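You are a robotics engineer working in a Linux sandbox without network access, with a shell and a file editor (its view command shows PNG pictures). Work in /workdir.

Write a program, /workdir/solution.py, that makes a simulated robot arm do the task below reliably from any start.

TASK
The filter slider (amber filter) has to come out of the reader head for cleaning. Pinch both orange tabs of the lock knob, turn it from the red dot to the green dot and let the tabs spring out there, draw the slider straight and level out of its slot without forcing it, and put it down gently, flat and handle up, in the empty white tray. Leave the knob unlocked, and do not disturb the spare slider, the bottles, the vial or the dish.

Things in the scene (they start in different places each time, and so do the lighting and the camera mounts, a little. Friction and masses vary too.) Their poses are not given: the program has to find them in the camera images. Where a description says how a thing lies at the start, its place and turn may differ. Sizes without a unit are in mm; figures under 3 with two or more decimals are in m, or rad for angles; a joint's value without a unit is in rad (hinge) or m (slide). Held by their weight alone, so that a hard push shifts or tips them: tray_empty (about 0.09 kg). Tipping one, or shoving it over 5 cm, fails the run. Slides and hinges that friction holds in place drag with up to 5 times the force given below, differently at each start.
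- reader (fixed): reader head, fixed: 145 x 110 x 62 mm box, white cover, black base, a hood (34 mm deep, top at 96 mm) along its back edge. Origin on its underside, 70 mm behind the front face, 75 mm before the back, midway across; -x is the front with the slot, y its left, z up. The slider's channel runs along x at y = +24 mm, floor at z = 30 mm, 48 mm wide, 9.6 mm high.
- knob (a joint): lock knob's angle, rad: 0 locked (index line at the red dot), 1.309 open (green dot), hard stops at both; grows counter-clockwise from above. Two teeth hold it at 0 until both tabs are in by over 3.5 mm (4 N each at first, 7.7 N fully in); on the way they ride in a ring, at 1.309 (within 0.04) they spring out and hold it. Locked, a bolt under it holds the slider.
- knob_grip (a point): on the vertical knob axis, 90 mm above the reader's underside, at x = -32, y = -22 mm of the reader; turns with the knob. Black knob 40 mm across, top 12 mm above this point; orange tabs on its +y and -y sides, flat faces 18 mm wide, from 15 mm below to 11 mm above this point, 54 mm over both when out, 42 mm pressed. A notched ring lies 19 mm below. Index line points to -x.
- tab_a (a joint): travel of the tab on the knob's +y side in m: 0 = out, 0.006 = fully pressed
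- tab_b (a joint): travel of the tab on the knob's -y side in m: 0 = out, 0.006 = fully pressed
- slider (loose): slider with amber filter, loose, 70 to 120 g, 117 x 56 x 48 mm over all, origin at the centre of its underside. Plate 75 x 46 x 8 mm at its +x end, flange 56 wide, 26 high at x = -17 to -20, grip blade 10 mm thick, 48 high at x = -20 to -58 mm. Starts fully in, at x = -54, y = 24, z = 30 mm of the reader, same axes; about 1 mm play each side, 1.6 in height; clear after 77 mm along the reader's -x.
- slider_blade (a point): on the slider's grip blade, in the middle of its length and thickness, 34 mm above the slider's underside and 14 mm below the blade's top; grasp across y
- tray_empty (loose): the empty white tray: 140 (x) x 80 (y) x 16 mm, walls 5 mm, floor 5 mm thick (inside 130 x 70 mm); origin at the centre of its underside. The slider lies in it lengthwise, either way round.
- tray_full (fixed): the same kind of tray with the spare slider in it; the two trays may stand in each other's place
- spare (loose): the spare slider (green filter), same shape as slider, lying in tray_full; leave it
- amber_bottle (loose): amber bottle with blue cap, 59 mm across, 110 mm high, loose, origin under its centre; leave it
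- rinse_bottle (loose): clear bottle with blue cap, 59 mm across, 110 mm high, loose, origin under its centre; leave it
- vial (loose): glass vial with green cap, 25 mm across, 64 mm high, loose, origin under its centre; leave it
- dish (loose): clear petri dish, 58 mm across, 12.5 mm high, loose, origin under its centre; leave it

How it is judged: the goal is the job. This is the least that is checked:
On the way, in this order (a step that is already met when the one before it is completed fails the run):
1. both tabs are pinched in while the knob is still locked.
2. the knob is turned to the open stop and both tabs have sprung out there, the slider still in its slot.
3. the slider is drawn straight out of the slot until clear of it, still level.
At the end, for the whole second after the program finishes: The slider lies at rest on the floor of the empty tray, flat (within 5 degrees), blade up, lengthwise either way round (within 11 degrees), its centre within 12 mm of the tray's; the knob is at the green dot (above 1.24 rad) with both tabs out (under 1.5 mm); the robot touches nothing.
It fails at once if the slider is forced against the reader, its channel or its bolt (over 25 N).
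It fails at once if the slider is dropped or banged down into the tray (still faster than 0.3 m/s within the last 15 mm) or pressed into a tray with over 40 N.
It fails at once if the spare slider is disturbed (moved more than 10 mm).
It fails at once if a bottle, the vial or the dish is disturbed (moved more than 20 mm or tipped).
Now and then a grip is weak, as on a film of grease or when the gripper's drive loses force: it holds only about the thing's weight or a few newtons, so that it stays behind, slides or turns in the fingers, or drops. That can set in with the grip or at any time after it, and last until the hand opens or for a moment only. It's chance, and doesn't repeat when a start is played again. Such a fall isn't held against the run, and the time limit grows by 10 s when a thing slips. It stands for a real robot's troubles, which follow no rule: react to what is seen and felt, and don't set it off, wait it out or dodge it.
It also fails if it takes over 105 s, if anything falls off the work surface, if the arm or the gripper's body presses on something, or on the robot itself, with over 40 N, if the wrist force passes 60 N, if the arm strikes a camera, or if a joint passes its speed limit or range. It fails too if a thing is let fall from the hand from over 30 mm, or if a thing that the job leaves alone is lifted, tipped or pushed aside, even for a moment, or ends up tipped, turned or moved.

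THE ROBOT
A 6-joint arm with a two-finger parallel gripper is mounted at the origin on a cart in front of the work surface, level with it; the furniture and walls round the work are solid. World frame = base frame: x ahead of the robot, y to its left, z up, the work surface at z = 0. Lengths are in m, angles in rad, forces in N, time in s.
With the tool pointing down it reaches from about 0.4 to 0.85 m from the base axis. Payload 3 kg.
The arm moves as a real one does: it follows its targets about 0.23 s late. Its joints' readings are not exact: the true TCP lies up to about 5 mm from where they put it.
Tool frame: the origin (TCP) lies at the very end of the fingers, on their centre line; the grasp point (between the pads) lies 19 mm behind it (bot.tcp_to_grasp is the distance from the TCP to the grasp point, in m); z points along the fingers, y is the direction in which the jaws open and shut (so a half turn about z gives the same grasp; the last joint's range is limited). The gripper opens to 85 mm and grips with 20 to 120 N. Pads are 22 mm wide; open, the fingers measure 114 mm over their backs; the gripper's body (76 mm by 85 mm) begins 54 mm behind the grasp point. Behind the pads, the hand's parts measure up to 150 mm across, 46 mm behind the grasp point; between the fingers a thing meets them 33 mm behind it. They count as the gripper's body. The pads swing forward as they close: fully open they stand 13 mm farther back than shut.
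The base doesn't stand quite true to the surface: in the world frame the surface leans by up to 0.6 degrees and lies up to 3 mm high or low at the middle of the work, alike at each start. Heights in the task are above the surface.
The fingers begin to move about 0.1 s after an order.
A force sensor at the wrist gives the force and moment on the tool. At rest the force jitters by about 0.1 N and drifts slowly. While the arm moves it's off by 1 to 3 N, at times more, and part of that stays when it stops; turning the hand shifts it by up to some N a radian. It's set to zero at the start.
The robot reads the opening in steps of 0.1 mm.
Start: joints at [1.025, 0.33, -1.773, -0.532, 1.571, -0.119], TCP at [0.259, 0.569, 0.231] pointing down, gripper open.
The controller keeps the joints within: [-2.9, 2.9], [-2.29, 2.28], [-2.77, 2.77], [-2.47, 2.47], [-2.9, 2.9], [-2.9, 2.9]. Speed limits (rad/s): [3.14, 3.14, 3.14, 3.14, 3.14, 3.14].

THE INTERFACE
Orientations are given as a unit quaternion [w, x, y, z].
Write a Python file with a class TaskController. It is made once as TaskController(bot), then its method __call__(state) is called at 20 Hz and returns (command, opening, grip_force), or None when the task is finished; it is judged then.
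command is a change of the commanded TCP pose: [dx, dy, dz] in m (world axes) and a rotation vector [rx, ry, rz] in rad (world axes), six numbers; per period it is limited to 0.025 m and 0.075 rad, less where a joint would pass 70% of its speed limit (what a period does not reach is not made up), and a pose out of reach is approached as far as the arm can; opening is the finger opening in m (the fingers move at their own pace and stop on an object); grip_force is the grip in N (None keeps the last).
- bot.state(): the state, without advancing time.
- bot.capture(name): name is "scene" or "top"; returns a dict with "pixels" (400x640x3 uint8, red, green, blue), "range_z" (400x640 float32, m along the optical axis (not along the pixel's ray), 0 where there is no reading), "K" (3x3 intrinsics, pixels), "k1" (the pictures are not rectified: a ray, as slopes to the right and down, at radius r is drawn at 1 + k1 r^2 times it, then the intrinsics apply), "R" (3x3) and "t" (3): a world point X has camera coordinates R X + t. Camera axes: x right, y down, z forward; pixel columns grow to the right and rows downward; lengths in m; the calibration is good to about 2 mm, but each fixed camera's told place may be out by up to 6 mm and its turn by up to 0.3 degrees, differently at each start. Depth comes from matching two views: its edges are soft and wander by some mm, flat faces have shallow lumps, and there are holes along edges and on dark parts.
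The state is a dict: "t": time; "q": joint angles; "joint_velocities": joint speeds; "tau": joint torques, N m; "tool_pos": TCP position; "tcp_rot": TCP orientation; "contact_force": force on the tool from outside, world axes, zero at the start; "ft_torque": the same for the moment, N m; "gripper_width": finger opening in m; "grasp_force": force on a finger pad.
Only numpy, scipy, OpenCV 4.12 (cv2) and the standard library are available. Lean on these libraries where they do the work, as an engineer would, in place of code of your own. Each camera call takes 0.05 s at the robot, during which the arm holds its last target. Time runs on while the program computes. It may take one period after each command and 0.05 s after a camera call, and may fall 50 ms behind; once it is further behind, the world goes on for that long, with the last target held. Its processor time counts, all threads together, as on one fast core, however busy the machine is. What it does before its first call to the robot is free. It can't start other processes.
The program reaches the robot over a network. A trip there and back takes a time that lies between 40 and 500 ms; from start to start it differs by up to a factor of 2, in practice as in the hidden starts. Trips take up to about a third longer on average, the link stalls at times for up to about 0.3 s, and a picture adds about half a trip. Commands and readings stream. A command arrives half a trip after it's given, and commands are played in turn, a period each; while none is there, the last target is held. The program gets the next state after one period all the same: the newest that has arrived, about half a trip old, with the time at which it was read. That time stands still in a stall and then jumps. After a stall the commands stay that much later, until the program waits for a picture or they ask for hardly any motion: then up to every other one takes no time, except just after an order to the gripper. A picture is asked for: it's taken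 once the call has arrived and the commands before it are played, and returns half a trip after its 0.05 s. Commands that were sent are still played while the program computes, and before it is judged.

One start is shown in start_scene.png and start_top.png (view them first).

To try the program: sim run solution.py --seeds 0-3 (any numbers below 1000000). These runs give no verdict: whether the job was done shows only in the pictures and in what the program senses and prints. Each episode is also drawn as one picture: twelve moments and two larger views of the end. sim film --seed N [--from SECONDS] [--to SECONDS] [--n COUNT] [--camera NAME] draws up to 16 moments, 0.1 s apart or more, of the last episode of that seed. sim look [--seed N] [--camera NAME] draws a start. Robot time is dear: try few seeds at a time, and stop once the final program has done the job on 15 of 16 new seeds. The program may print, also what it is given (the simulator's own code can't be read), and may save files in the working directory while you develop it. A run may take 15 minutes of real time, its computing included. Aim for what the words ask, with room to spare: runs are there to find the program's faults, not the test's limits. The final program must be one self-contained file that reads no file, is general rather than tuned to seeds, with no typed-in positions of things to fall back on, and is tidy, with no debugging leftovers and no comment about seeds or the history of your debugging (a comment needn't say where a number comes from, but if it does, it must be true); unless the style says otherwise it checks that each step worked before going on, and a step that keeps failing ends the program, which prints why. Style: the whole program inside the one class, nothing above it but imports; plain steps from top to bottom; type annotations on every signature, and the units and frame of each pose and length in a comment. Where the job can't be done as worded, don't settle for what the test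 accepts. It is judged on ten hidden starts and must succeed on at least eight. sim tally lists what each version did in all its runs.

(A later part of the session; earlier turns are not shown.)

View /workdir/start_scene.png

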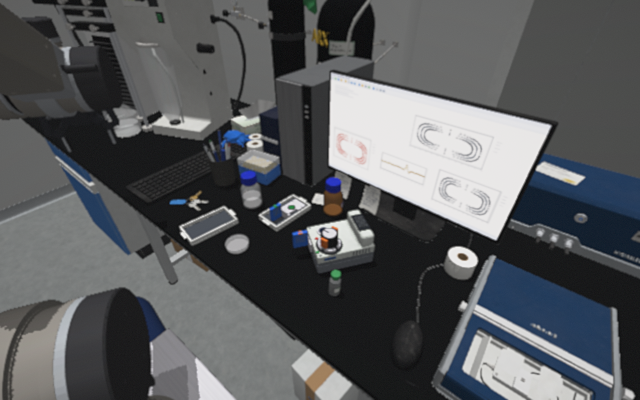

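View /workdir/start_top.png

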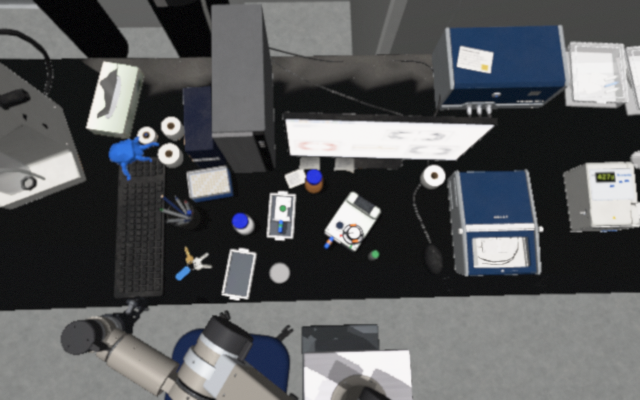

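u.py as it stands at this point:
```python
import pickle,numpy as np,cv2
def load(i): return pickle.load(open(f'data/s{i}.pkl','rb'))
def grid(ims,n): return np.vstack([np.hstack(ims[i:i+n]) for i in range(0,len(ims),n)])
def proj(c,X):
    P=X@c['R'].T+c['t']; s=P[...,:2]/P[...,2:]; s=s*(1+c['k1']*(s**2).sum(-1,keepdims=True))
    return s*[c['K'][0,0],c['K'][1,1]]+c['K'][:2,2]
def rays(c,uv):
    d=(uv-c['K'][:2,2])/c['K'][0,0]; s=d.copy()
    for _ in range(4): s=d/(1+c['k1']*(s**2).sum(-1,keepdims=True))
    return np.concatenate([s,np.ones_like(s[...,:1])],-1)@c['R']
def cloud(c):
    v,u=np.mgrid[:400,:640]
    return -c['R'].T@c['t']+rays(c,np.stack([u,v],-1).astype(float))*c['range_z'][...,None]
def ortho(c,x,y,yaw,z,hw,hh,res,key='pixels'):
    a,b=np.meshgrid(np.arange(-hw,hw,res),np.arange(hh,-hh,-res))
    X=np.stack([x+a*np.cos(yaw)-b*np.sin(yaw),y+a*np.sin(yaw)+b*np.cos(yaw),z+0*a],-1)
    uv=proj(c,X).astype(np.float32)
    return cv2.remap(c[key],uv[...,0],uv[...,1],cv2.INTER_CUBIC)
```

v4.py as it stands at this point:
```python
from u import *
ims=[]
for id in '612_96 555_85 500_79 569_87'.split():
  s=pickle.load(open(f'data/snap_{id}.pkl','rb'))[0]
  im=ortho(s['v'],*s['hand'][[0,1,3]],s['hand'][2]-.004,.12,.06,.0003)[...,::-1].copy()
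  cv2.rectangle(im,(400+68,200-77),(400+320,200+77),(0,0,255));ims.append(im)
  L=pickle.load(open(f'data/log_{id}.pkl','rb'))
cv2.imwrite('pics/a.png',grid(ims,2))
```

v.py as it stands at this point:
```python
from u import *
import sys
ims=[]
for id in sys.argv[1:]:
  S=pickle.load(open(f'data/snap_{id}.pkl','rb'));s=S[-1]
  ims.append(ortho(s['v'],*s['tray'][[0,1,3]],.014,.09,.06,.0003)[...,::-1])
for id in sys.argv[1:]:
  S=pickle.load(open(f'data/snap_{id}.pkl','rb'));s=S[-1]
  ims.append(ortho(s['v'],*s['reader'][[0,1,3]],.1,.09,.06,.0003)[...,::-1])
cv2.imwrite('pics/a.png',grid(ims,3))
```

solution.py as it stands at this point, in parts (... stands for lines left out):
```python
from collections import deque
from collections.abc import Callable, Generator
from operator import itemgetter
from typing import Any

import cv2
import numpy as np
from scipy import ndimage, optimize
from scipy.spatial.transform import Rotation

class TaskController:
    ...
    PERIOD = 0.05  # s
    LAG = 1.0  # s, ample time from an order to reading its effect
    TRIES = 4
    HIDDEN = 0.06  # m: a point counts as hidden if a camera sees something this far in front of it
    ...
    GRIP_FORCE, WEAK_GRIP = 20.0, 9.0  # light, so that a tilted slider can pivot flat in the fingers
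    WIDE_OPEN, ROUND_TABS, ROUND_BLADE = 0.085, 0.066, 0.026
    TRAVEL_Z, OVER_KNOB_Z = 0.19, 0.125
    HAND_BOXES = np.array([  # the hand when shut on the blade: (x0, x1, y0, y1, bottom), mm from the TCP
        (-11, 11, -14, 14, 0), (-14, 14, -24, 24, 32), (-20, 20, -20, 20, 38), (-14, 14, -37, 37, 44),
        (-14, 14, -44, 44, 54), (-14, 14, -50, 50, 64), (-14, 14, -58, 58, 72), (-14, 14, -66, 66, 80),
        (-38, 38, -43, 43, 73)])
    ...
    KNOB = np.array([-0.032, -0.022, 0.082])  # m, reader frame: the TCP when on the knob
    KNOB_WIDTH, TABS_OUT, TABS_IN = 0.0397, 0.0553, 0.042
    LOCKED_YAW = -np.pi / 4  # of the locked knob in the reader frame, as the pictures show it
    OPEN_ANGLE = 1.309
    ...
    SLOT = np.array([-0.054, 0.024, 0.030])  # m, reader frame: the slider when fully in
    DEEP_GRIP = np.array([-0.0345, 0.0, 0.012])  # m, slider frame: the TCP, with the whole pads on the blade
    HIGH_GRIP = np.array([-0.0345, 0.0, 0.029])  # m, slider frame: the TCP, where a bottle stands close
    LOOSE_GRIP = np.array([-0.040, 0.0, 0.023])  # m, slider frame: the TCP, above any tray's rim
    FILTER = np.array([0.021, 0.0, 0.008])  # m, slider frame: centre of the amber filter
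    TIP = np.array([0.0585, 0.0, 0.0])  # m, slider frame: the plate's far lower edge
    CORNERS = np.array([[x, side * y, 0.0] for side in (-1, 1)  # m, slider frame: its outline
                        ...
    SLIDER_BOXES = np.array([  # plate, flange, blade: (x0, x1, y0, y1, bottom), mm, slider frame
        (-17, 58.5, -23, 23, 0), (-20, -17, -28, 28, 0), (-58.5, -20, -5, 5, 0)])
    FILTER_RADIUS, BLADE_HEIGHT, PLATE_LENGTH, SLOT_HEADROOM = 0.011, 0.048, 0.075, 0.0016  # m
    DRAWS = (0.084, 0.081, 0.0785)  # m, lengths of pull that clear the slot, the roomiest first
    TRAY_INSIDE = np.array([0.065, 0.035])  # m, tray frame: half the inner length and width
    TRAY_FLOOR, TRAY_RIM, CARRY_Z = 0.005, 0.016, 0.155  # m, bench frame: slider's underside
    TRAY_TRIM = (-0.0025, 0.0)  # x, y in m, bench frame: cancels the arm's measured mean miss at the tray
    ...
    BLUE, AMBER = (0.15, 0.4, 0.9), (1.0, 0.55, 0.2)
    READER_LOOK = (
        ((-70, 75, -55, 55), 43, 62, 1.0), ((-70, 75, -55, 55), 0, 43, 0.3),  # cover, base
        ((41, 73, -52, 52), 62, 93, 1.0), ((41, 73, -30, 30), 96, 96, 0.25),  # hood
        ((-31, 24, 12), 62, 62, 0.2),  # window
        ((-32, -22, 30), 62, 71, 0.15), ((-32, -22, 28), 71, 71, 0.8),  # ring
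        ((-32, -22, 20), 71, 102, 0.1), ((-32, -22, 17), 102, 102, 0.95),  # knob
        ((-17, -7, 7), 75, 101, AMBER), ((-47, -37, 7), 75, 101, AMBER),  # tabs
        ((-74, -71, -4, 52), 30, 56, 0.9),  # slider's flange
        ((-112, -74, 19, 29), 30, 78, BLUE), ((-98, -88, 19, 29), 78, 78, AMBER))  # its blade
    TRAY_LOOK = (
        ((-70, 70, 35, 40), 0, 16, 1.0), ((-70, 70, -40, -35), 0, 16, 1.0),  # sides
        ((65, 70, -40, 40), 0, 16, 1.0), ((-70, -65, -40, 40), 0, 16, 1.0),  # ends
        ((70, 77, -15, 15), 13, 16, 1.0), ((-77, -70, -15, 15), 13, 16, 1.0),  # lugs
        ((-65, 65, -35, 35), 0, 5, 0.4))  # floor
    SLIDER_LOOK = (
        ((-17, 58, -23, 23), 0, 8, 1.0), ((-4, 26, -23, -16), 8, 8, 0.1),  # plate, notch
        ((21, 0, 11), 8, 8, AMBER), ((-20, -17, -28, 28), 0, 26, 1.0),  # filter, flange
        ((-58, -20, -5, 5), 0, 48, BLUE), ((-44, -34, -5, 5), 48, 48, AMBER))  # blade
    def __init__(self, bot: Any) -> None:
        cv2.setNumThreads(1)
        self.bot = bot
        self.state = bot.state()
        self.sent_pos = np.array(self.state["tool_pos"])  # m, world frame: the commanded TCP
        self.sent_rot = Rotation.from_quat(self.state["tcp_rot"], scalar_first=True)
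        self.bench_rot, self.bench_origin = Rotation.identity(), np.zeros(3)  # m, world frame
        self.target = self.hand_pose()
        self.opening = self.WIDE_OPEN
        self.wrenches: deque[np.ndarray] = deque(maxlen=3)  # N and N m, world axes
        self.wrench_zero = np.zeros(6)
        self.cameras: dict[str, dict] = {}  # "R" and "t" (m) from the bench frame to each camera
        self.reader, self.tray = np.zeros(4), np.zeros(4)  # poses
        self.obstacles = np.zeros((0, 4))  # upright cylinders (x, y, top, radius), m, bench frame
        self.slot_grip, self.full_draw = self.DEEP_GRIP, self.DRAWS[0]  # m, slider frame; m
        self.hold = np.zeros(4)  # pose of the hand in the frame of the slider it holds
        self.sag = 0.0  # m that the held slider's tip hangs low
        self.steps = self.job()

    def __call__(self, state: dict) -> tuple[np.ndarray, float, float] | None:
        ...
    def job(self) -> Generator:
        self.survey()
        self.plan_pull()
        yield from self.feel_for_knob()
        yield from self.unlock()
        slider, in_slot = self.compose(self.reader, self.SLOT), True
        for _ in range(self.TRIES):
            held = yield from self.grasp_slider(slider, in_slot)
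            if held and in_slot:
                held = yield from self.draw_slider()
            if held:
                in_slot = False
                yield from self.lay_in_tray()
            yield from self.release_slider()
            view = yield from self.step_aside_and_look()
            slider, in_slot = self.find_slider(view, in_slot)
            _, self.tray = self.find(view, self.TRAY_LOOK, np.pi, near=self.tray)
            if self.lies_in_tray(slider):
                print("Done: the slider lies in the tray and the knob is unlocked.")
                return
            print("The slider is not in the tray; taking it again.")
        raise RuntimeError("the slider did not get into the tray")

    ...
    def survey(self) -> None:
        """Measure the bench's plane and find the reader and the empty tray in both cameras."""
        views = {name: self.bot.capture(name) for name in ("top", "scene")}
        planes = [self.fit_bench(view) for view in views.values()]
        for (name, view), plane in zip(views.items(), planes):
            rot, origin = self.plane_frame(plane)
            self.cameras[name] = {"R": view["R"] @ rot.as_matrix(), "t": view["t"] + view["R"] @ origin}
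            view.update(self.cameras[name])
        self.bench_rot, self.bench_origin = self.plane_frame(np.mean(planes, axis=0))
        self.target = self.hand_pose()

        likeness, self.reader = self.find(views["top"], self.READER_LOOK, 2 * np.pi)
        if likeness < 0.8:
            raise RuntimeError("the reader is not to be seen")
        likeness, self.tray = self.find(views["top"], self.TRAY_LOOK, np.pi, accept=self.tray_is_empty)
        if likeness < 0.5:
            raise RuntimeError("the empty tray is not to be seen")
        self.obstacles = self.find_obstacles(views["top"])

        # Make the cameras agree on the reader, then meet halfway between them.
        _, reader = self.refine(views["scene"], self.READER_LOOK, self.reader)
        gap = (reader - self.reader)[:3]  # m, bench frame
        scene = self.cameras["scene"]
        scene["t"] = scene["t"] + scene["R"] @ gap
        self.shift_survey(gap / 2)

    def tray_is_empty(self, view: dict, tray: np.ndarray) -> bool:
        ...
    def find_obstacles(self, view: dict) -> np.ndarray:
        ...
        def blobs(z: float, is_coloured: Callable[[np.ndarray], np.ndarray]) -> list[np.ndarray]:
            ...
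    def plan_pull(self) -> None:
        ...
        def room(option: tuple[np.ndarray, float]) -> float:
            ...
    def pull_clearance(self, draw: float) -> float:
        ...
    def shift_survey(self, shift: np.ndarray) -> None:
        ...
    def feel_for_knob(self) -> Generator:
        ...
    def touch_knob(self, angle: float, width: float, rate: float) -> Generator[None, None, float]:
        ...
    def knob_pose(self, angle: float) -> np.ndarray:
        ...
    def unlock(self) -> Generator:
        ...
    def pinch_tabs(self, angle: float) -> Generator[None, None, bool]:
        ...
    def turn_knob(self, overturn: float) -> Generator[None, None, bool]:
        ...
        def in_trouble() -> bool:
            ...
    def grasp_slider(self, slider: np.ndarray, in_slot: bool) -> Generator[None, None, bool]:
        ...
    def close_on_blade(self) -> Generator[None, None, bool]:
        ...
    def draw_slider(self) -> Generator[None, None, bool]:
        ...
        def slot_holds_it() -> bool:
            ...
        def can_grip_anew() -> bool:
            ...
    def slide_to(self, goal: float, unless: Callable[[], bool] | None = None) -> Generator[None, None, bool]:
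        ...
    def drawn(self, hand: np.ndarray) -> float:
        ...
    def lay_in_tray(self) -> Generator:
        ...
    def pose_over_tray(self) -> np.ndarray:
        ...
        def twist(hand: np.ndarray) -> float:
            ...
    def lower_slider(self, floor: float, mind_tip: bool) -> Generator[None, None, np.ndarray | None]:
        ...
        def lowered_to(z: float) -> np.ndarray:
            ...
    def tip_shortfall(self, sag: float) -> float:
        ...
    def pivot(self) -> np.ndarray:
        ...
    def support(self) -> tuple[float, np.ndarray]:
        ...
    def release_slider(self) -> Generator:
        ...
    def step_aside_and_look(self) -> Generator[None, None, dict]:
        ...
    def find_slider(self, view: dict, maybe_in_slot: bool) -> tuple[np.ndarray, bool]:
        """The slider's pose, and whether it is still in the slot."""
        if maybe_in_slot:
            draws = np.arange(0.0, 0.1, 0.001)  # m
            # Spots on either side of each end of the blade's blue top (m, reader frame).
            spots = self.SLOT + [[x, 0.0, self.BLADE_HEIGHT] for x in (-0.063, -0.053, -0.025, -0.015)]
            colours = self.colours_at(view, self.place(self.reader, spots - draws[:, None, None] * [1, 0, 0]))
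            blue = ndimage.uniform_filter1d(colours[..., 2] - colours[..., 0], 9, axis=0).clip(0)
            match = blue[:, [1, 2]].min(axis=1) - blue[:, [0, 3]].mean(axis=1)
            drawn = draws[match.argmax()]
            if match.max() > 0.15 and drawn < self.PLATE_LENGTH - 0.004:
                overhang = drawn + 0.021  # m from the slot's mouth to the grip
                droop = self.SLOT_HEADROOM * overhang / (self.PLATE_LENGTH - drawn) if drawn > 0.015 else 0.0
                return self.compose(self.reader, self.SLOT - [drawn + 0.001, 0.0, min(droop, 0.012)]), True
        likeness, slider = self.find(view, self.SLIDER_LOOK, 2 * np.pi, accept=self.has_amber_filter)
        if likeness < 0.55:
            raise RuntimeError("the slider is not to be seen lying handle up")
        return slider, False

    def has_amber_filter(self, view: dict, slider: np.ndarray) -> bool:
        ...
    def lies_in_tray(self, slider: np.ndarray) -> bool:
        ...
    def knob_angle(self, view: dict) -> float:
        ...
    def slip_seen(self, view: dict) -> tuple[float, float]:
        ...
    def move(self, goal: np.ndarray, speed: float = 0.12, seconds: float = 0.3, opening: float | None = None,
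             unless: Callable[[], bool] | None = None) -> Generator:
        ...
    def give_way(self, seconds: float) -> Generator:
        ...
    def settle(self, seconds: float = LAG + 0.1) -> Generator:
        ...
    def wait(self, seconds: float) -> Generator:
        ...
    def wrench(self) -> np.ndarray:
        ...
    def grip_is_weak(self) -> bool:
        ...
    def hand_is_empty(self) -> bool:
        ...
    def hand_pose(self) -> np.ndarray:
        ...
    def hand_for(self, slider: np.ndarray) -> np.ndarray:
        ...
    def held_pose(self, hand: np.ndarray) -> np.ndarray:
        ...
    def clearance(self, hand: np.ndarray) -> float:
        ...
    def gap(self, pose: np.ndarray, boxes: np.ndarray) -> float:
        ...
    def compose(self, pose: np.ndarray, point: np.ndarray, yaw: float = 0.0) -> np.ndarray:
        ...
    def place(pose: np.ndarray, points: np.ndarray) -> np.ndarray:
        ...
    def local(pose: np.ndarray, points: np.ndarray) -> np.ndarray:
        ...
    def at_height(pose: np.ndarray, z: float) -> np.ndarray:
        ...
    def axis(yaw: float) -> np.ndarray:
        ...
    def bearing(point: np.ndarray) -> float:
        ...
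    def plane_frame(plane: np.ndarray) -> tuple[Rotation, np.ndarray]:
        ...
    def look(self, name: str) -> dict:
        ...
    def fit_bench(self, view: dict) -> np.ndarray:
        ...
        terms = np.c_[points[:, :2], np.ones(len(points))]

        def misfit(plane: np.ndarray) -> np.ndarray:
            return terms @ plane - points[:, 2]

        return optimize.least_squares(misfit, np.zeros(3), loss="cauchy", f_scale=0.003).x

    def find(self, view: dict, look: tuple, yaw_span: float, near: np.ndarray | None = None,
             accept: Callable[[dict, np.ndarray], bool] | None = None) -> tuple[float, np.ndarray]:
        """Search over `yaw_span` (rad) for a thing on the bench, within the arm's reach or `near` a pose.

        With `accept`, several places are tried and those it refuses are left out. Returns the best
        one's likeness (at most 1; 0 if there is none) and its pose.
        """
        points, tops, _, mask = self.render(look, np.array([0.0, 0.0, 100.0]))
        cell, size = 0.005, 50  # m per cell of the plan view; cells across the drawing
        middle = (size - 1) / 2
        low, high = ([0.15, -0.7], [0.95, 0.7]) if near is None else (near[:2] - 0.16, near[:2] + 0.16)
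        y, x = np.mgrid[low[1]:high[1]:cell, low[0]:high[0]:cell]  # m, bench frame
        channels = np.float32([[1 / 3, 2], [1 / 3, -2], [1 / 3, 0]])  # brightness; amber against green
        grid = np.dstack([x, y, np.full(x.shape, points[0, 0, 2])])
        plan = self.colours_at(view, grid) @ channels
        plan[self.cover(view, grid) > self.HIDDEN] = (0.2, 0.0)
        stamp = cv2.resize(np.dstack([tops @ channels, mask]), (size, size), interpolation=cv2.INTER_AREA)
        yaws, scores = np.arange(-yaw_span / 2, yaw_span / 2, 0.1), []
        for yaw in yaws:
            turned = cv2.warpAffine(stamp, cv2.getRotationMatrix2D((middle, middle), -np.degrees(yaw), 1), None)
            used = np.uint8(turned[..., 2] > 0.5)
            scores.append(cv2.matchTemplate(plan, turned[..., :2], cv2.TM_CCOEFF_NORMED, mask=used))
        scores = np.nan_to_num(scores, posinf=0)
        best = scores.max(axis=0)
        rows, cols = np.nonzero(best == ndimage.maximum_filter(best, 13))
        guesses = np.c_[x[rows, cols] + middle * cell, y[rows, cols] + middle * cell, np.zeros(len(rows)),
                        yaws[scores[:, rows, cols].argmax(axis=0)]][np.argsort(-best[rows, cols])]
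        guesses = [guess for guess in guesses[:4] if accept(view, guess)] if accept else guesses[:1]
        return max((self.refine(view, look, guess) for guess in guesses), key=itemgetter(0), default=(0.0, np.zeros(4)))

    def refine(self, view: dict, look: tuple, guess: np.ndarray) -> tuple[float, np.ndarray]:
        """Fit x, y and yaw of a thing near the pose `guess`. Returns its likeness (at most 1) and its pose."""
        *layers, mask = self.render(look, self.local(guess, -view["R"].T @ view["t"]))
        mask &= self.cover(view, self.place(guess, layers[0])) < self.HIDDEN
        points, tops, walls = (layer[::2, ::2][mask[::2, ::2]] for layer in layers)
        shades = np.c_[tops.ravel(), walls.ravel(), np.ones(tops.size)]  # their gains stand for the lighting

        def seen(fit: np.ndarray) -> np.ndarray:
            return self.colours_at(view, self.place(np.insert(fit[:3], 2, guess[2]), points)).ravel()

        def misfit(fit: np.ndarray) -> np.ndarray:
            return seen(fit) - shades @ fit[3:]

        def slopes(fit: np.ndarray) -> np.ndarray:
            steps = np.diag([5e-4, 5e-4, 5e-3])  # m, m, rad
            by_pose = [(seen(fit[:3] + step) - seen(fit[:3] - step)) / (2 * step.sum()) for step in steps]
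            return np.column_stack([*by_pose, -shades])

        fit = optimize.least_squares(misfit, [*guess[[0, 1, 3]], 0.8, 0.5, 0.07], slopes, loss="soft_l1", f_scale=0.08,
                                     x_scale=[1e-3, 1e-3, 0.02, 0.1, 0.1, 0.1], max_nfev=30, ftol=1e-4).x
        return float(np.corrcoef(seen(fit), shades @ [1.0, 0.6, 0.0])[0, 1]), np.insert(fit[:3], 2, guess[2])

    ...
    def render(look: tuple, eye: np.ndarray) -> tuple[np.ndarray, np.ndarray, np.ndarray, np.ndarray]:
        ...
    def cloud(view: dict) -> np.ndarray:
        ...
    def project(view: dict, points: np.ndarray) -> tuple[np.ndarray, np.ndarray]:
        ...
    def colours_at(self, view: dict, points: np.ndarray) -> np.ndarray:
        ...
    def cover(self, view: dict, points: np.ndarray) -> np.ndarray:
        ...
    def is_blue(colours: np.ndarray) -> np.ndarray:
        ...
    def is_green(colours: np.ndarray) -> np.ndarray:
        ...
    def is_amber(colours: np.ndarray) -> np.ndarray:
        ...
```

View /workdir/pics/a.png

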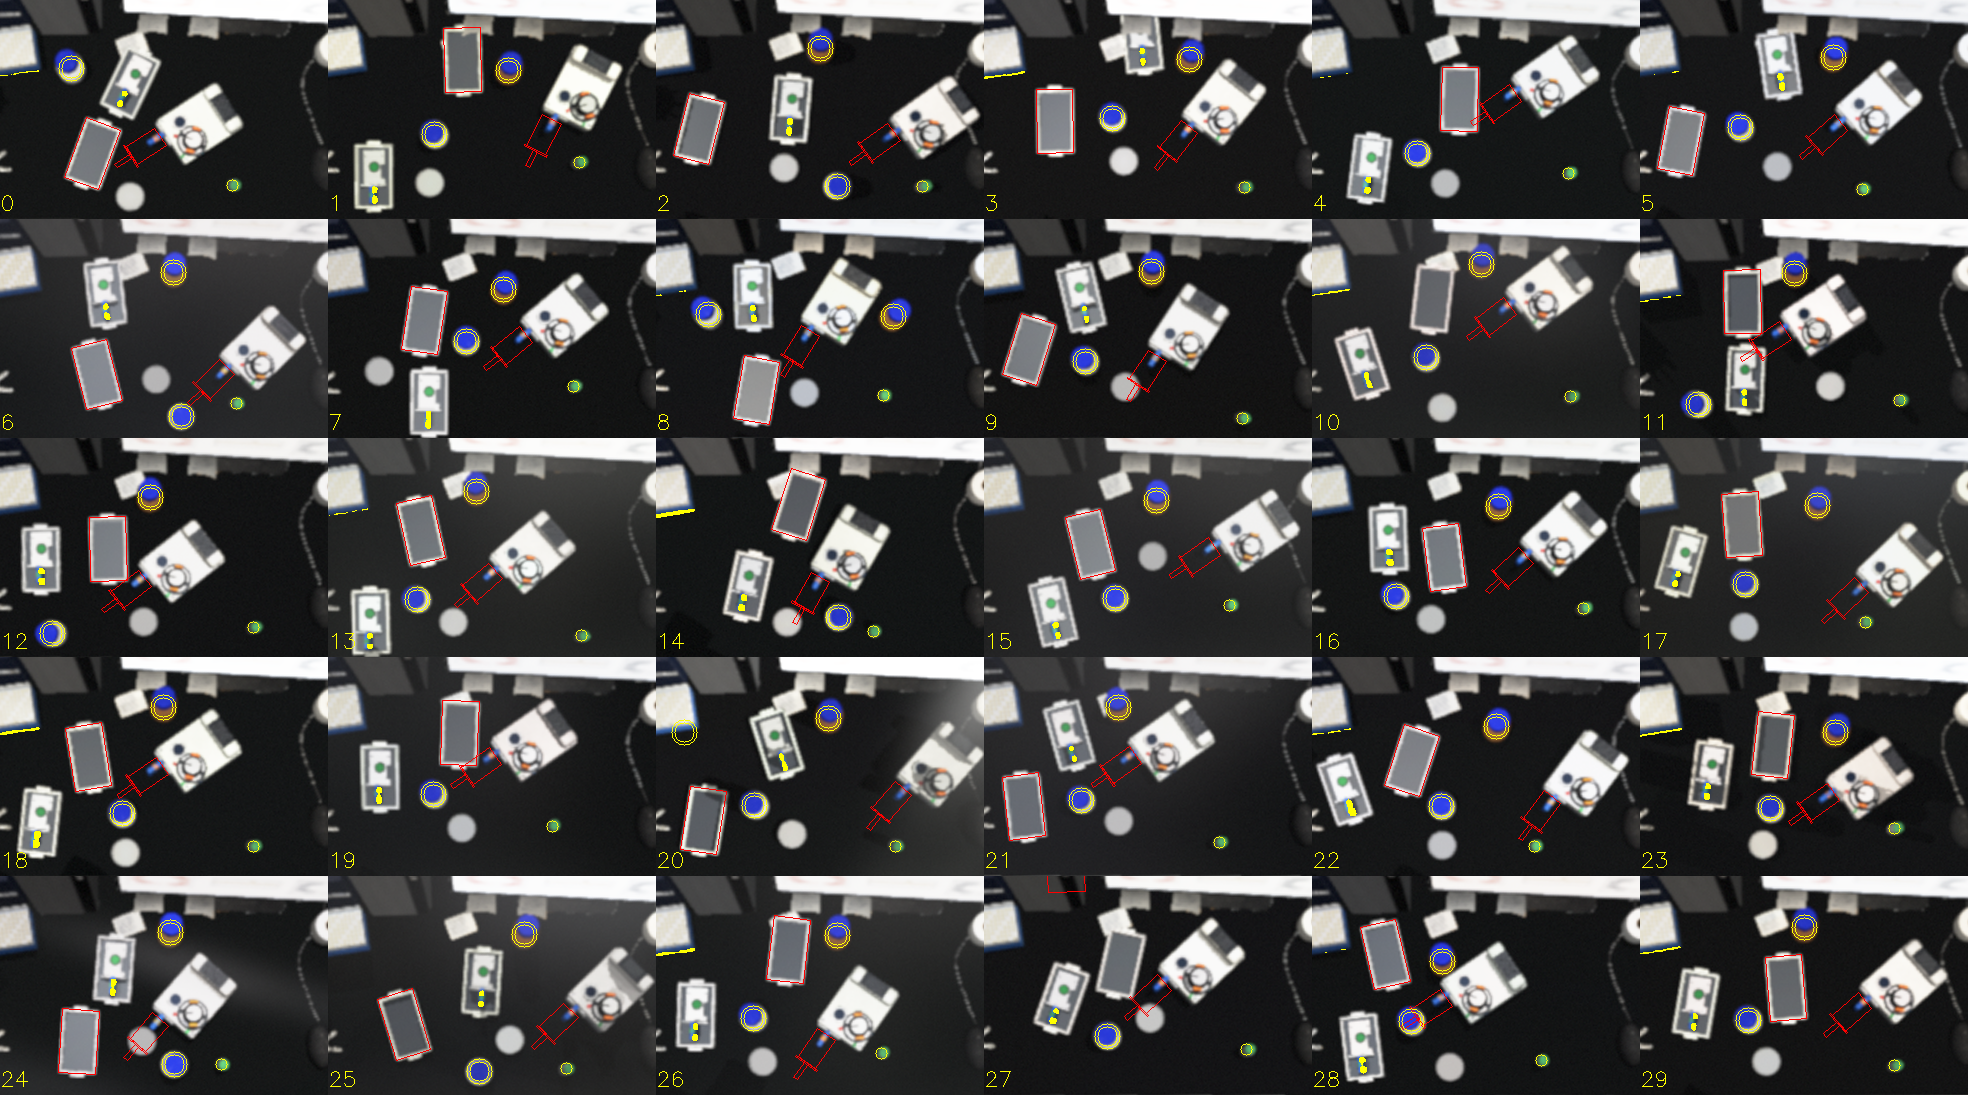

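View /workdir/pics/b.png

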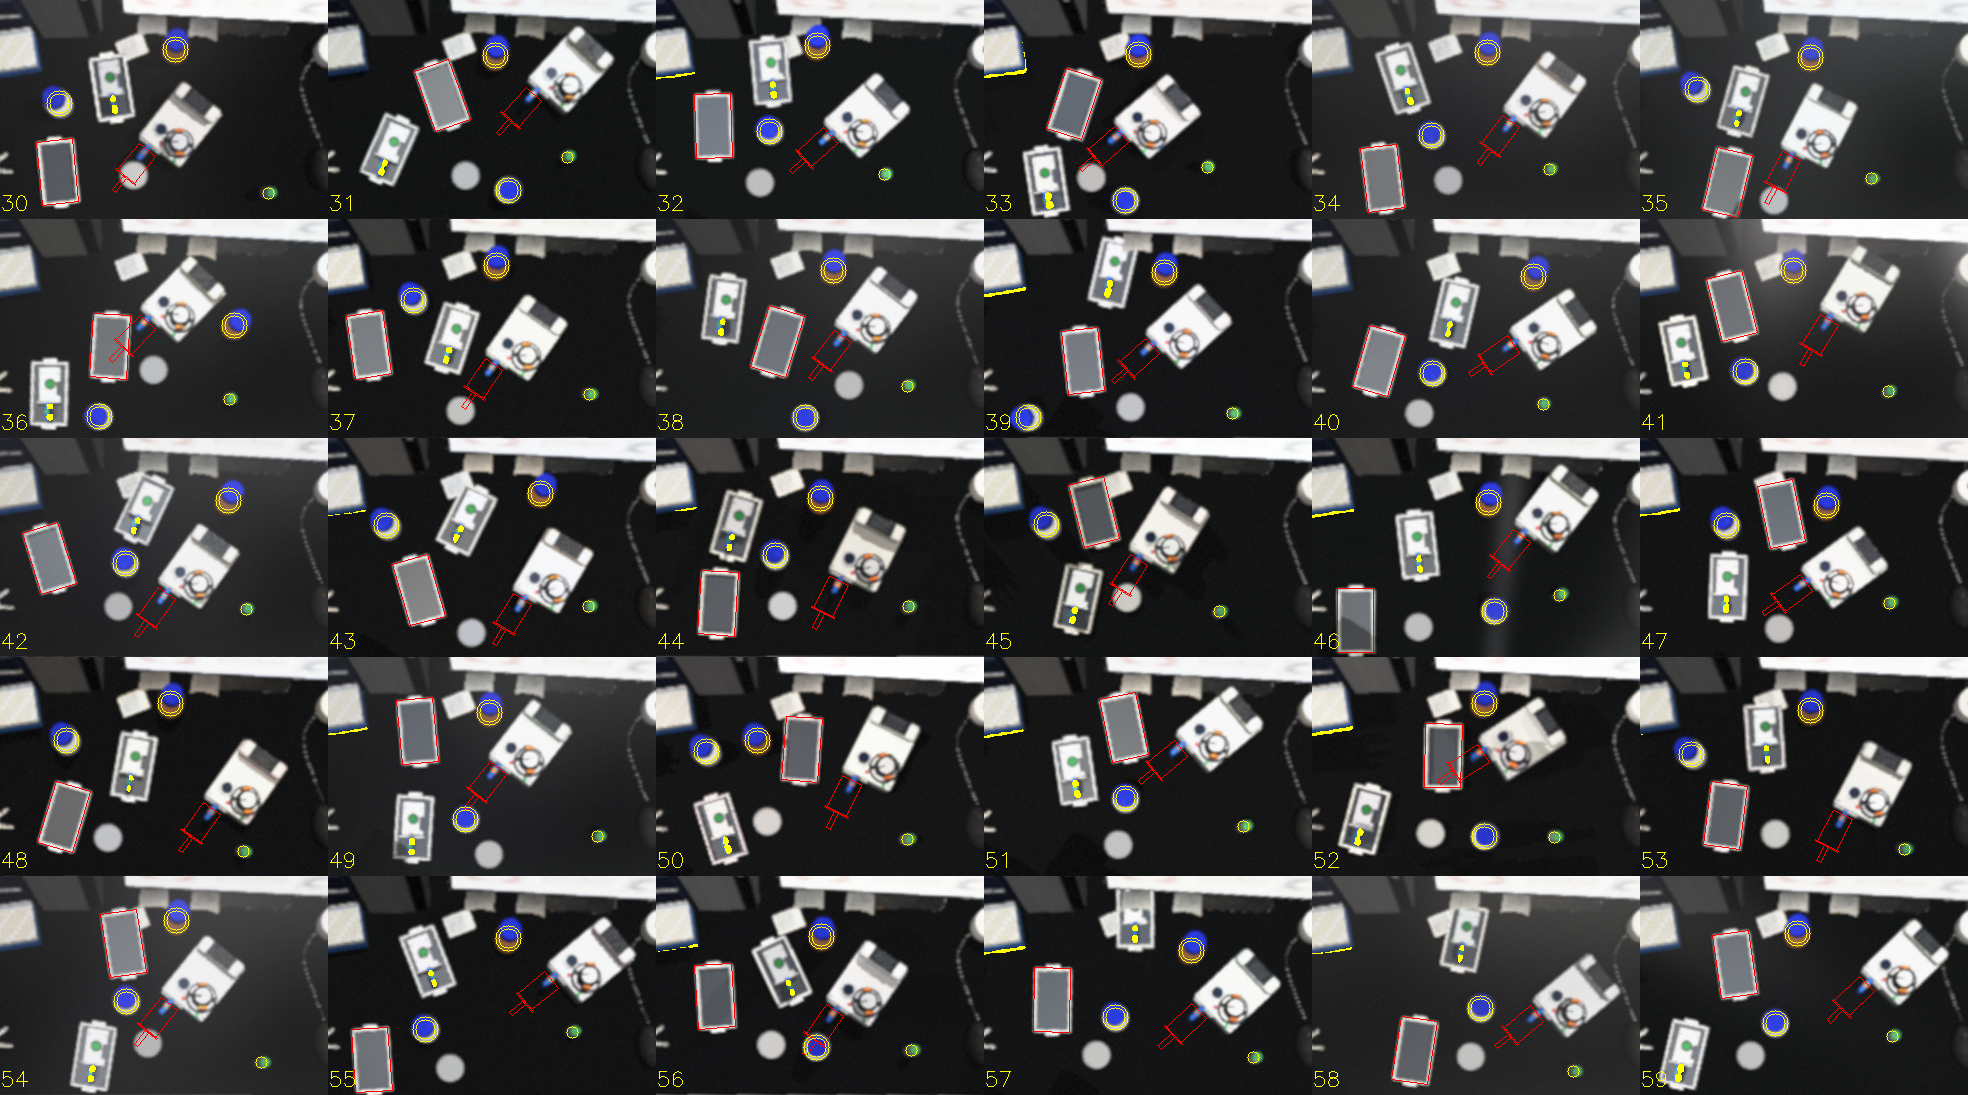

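```bash
cd /workdir; cat > edlib.py <<'E'
s=open('solution.py').read()
def r(a,b):
    global s
    assert s.count(a)==1,a
    s=s.replace(a,b)
def between(a,b,new):
    global s
    i=s.index(a);j=s.index(b,i);s=s[:i]+new+s[j:]
def save(): open('solution.py','w').write(s)
E
cat > ed.py <<'E'
from edlib import *
between("    def find(self","    def refine",'''    def find(self, view: dict, look: tuple, yaw_span: float, near: np.ndarray | None = None,
             accept: Callable[[dict, np.ndarray], bool] | None = None) -> np.ndarray | None:
        """The pose of a thing on the bench, within the arm's reach or `near` a pose; None if it isn't seen.

        It is sought over `yaw_span` (rad). Places that `accept` refuses are passed over.
        """
        def features(colours: np.ndarray) -> np.ndarray:
            """Brightness, amber against green, and thin bright lines such as a rim, at half resolution."""
            grey = colours.mean(axis=2)
            lines = cv2.GaussianBlur(cv2.morphologyEx(grey, cv2.MORPH_TOPHAT, np.ones((7, 7))), (0, 0), 1.0)
            return cv2.pyrDown(np.dstack([grey, 2 * (colours[..., 0] - colours[..., 1]), 4 * lines]))

        points, tops, _, mask = self.render(look, np.array([0.0, 0.0, 100.0]))
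        cell, size = 0.0025, 100  # m per cell of the plan view; cells across the drawing
        middle = (size - 1) / 2
        low, high = ([0.15, -0.6], [0.9, 0.7]) if near is None else (near[:2] - 0.16, near[:2] + 0.16)
        y, x = np.mgrid[low[1]:high[1]:cell, low[0]:high[0]:cell]
        grid = np.dstack([x, y, np.full(x.shape, points[0, 0, 2])])  # m, bench frame
        plan = features(self.colours_at(view, grid) * (self.cover(view, grid) < self.HIDDEN)[..., None])
        drawing = cv2.resize(np.dstack([tops, mask]), (size, size), interpolation=cv2.INTER_AREA)
        stamp = np.dstack([features(drawing[..., :3]), cv2.pyrDown(drawing[..., 3])])
        yaws, scores = np.arange(-yaw_span / 2, yaw_span / 2, 0.1), []
        for yaw in yaws:
            turned = cv2.warpAffine(stamp, cv2.getRotationMatrix2D((middle / 2, middle / 2), -np.degrees(yaw), 1), None)
            used = np.uint8(turned[..., 3] > 0.5)
            scores.append(cv2.matchTemplate(plan, turned[..., :3], cv2.TM_CCOEFF_NORMED, mask=used))
        scores = np.where(np.abs(scores) <= 1, scores, 0)  # blank places give no valid score
        best = scores.max(axis=0)
        rows, cols = np.nonzero((best == ndimage.maximum_filter(best, 13)) & (best > self.LEAST_LIKENESS))
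        for k in np.argsort(-best[rows, cols]):
            row, col = rows[k], cols[k]
            guess = np.r_[grid[2 * row, 2 * col, :2] + middle * cell, 0.0, yaws[scores[:, row, col].argmax()]]
            if accept is None or accept(view, guess):
                return self.refine(view, look, guess)
        return None

''')
r("from operator import itemgetter\n","")
r("guess: np.ndarray) -> tuple[float, np.ndarray]:","guess: np.ndarray) -> np.ndarray:")
r("Fit x, y and yaw of a thing near the pose `guess`. Returns its likeness (at most 1) and its pose.","The pose of a thing, with x, y and yaw fitted to the picture from the pose `guess`.")
r("return float(np.corrcoef(seen(fit), shades @ [1.0, 0.6, 0.0])[0, 1]), np","return np")
r("    HIDDEN = ","    LEAST_LIKENESS = 0.5  # correlation between a picture and a drawing of the thing sought\n    HIDDEN = ")
r("likeness, self.reader = ","self.reader = ");r("if likeness < 0.8:","if self.reader is None:")
r("likeness, self.tray = ","self.tray = ");r("if likeness < 0.5:","if self.tray is None:")
r("likeness, slider = ","slider = ");r("if likeness < 0.55:","if slider is None:")
r('''        _, reader = self.refine(views["scene"], self.READER_LOOK, self.reader)
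        gap = (reader - self.reader)[:3]''','''        gap = (self.refine(views["scene"], self.READER_LOOK, self.reader) - self.reader)[:3]''')
r("            _, self.tray = self.find(view, self.TRAY_LOOK, np.pi, near=self.tray)\n","            if (tray := self.find(view, self.TRAY_LOOK, np.pi, near=self.tray)) is not None:\n                self.tray = tray\n")
save()
E
python3 ed.py
sed 's/^            if accept is None or accept(view, guess):/&\n                print("  S%.2f"%best[row,col], np.sort(best[rows,cols])[::-1][:4].round(2).astype(str),end=" ")/' solution.py > sol_dbg.py
cat > v5.py <<'E'
from u import *
import io,contextlib,time
from multiprocessing import Pool
from sol_dbg import TaskController as T
np.set_printoptions(precision=0,suppress=True,linewidth=200);k=[1e3,1e3,1e3,57.3]
class Bot:
    def __init__(s,d):s.d=d
    def state(s):return s.d['st']
    def capture(s,n):return dict(s.d[n][0])
def one(i):
  b=io.StringIO()
  with contextlib.redirect_stdout(b):
    p=T(Bot(load(i)));p.survey();print(i,p.reader*k,p.tray*k,end='')
  return b.getvalue().replace("'","")
for t in Pool(4).map(one,range(60)):print(t)
p=T.__new__(T)
for id in '612_96 555_85 500_79 569_87'.split():
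    S=pickle.load(open(f'data/snap_{id}.pkl','rb'))[-1];t=time.time();print(p.find_slider(S['v'],False)[0]*k,p.find(S['v'],p.TRAY_LOOK,np.pi,S['tray'])*k,time.time()-t)
E
OPENBLAS_NUM_THREADS=1 python3 v5.py
```

```text
  S0.80 [0.8 0.52]   S0.93 [0.93 0.57] 0 [513.  28.   0. -57.] [453. 257.   0. -20.]
  S0.79 [0.79 0.51]   S0.84 [0.84 0.81] 1 [588. -89.   0. -28.] [659. 164.   0.   2.]
  S0.77 [0.77 0.52]   S0.89 [0.89 0.72 0.56] 2 [ 526. -141.    0.  -55.] [508. 366.   0. -14.]
  S0.81 [0.81 0.52]   S0.90 [0.9] 3 [558. -59.   0. -39.] [524. 304.   0.   1.]
  S0.78 [0.78 0.52]   S0.85 [0.85 0.64] 4 [612. -66.   0. -55.] [573. 136.   0.  -1.]
  S0.81 [0.81 0.52]   S0.93 [0.93 0.65] 5 [556. -56.   0. -49.] [481. 371.   0. -11.]
  S0.75 [0.75 0.51]   S0.95 [0.95 0.68 0.53 0.51] 6 [ 501. -108.    0.  -45.] [449. 248.   0.  14.]
  S0.77 [0.77 0.52]   S0.93 [0.93 0.71] 7 [570. -51.   0. -50.] [567. 249.   0.  -9.]
  S0.81 [0.81 0.52]   S0.92 [0.92 0.7] 8 [598.  57.   0. -33.] [414. 240.   0. -10.]
  S0.80 [0.8 0.51]   S0.94 [0.94 0.71] 9 [543.  16.   0. -33.] [503. 362.   0. -18.]
  S0.76 [0.76 0.52]   S0.64 [0.66 0.64 0.51] 10 [628. -53.   0. -53.] [617. 197.   0.  -7.]
  S0.79 [0.79 0.52]   S0.79 [0.79 0.75] 11 [570.  61.   0. -57.] [609. 236.   0.   1.]
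  S0.81 [0.81 0.51]   S0.88 [0.88 0.66] 12 [513.  65.   0. -52.] [547. 223.   0.   1.]
  S0.82 [0.82 0.51]   S0.94 [0.94 0.7] 13 [532.  16.   0. -49.] [587. 257.   0.  13.]
  S0.83 [0.83 0.53]   S0.72 [0.76 0.72] 14 [541.  38.   0. -30.] [645. 147.   0. -18.]
  S0.77 [0.77 0.51]   S0.94 [0.94 0.73] 15 [ 577. -126.    0.  -56.] [557. 227.   0.  14.]
  S0.78 [0.78 0.51]   S0.92 [0.92 0.75] 16 [570. -84.   0. -46.] [529. 170.   0.   8.]
  S0.76 [0.76 0.51]   S0.89 [0.89 0.7] 17 [ 505. -100.    0.  -46.] [601. 236.   0.   4.]
  S0.80 [0.8 0.53]   S0.86 [0.86 0.73] 18 [575.  30.   0. -55.] [571. 266.   0.   9.]
  S0.78 [0.78 0.52]   S0.73 [0.73 0.72] 19 [598.  13.   0. -55.] [624. 171.   0.  -2.]
  S0.67 [0.67 0.53]   S0.80 [0.8 0.76] 20 [ 546. -153.    0.  -41.] [431. 357.   0.  -9.]
  S0.76 [0.76 0.51]   S0.95 [0.95 0.72] 21 [598.  53.   0. -55.] [462. 373.   0.   7.]
  S0.79 [0.79 0.52]   S0.93 [0.93 0.71] 22 [ 528. -132.    0.  -37.] [563. 241.   0. -18.]
  S0.79 [0.79 0.53]   S0.69 [0.69 0.64] 23 [518. -38.   0. -54.] [598. 169.   0.  -6.]
  S0.80 [0.8]   S0.90 [0.9 0.66] 24 [520.  37.   0. -41.] [427. 287.   0.  -3.]
  S0.65 [0.65 0.53]   S0.90 [0.9 0.69 0.57 0.5] 25 [ 534. -148.    0.  -46.] [465. 294.   0.  17.]
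  S0.83 [0.83 0.52]   S0.80 [0.8 0.66] 26 [493.  21.   0. -35.] [629. 169.   0.  -7.]
  S0.75 [0.75 0.5]   S0.75 [0.78 0.75] 27 [593. -11.   0. -47.] [601. 160.   0. -13.]
  S0.80 [0.8 0.5]   S0.91 [0.91 0.76] 28 [547.  86.   0. -56.] [619. 300.   0.  13.]
  S0.78 [0.78 0.52]   S0.88 [0.88 0.71] 29 [ 551. -109.    0.  -49.] [545. 140.   0.   5.]
  S0.73 [0.73 0.51]   S0.82 [0.82 0.71 0.5] 30 [509.  68.   0. -39.] [413. 335.   0.   6.]
  S0.76 [0.76 0.51]   S0.90 [0.9 0.71 0.53] 31 [625. -64.   0. -42.] [581. 210.   0.  19.]
  S0.82 [0.82 0.51]   S0.89 [0.89 0.67] 32 [529.   3.   0. -47.] [514. 334.   0.   2.]
  S0.79 [0.79 0.51]   S0.88 [0.88 0.74 0.52] 33 [528.  83.   0. -50.] [562. 263.   0. -18.]
  S0.80 [0.8 0.53]   S0.97 [0.97 0.75] 34 [573. -44.   0. -37.] [399. 307.   0.   7.]
  S0.83 [0.83 0.51]   S0.92 [0.92 0.69] 35 [507.  70.   0. -28.] [390. 269.   0. -14.]
  S0.75 [0.75 0.51]   S0.87 [0.87 0.72] 36 [603.  62.   0. -45.] [511. 219.   0.  -4.]
  S0.83 [0.83 0.51]   S0.93 [0.93 0.63] 37 [523.  30.   0. -35.] [514. 371.   0.   8.]
  S0.78 [0.78 0.5]   S0.94 [0.94 0.66] 38 [581. -18.   0. -37.] [522. 194.   0. -17.]
  S0.81 [0.81 0.53]   S0.92 [0.92 0.58] 39 [547.  15.   0. -48.] [478. 244.   0.   6.]
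  S0.80 [0.8 0.52]   S0.94 [0.94 0.66 0.5 0.5] 40 [540. -62.   0. -56.] [478. 314.   0. -16.]
  S0.78 [0.78 0.51]   S0.90 [0.9 0.78] 41 [625. -17.   0. -31.] [600. 259.   0.  15.]
  S0.81 [0.81 0.51]   S0.94 [0.94 0.67 0.51 0.5] 42 [501.  28.   0. -35.] [526. 352.   0.  17.]
  S0.84 [0.84 0.51]   S0.86 [0.86 0.55] 43 [493. -27.   0. -31.] [456. 261.   0.  16.]
  S0.76 [0.76 0.53]   S0.91 [0.91 0.69 0.56 0.51] 44 [537.   2.   0. -27.] [428. 325.   0.  -3.]
  S0.79 [0.79 0.52]   S0.87 [0.87 0.64] 45 [578.  58.   0. -32.] [628. 219.   0.  14.]
  S0.77 [0.77 0.52]   S0.86 [0.86 0.78] 46 [624. -68.   0. -38.] [389. 366.   0.   0.]
  S0.84 [0.84 0.52]   S0.76 [0.76 0.68 0.55] 47 [500.  16.   0. -54.] [624. 149.   0.  12.]
  S0.78 [0.78 0.51]   S0.93 [0.93 0.68 0.53] 48 [509. -71.   0. -36.] [439. 320.   0. -17.]
  S0.80 [0.8 0.52]   S0.87 [0.87 0.7] 49 [591.  22.   0. -38.] [629. 264.   0.   5.]
  S0.81 [0.81 0.53]   S0.86 [0.86 0.65] 50 [579. -28.   0. -27.] [588. 140.   0.  -5.]
  S0.77 [0.77 0.52]   S0.92 [0.92 0.71 0.52] 51 [622. -49.   0. -51.] [636. 153.   0.  12.]
  S0.72 [0.72 0.53]   S0.81 [0.81 0.74] 52 [602.   4.   0. -57.] [574. 172.   0.  -1.]
  S0.78 [0.78 0.51]   S0.84 [0.84 0.56] 53 [503. -44.   0. -28.] [442. 273.   0.  -8.]
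  S0.78 [0.78 0.51]   S0.89 [0.89 0.65 0.5] 54 [556.  20.   0. -39.] [642. 189.   0.   9.]
  S0.76 [0.76 0.51]   S0.89 [0.89 0.7] 55 [ 595. -107.    0.  -50.] [386. 364.   0.   4.]
  S0.75 [0.75 0.51]   S0.87 [0.87 0.77] 56 [546.   3.   0. -35.] [526. 332.   0.   4.]
  S0.81 [0.81 0.52]   S0.85 [0.85 0.5] 57 [530. -87.   0. -47.] [518. 311.   0.  -1.]
  S0.71 [0.71 0.51]   S0.91 [0.91 0.57] 58 [ 521. -111.    0.  -51.] [407. 235.   0.  -9.]
  S0.77 [0.77 0.51]   S0.95 [0.95 0.71] 59 [ 591. -112.    0.  -46.] [597. 251.   0.   8.]
  S0.74 ['0.74' '0.62' '0.61' '0.56']   S0.77 ['0.77'] [577. 137.   0.  -2.] [578. 137.   0.  -1.] 1.7255299091339111
  S0.66 ['0.66' '0.57' '0.54' '0.51']   S0.73 ['0.73'] [486. 374.   0. -10.] [483. 372.   0. -11.] 1.7773423194885254
  S0.70 ['0.7' '0.59' '0.56' '0.53']   S0.75 ['0.75'] [453. 248.   0.  15.] [451. 249.   0.  14.] 1.691556453704834
  S0.69 ['0.69' '0.59' '0.58' '0.55']   S0.67 ['0.67'] [577. 253.   0.  -8.] [572. 251.   0.  -9.] 1.747145175933838
```

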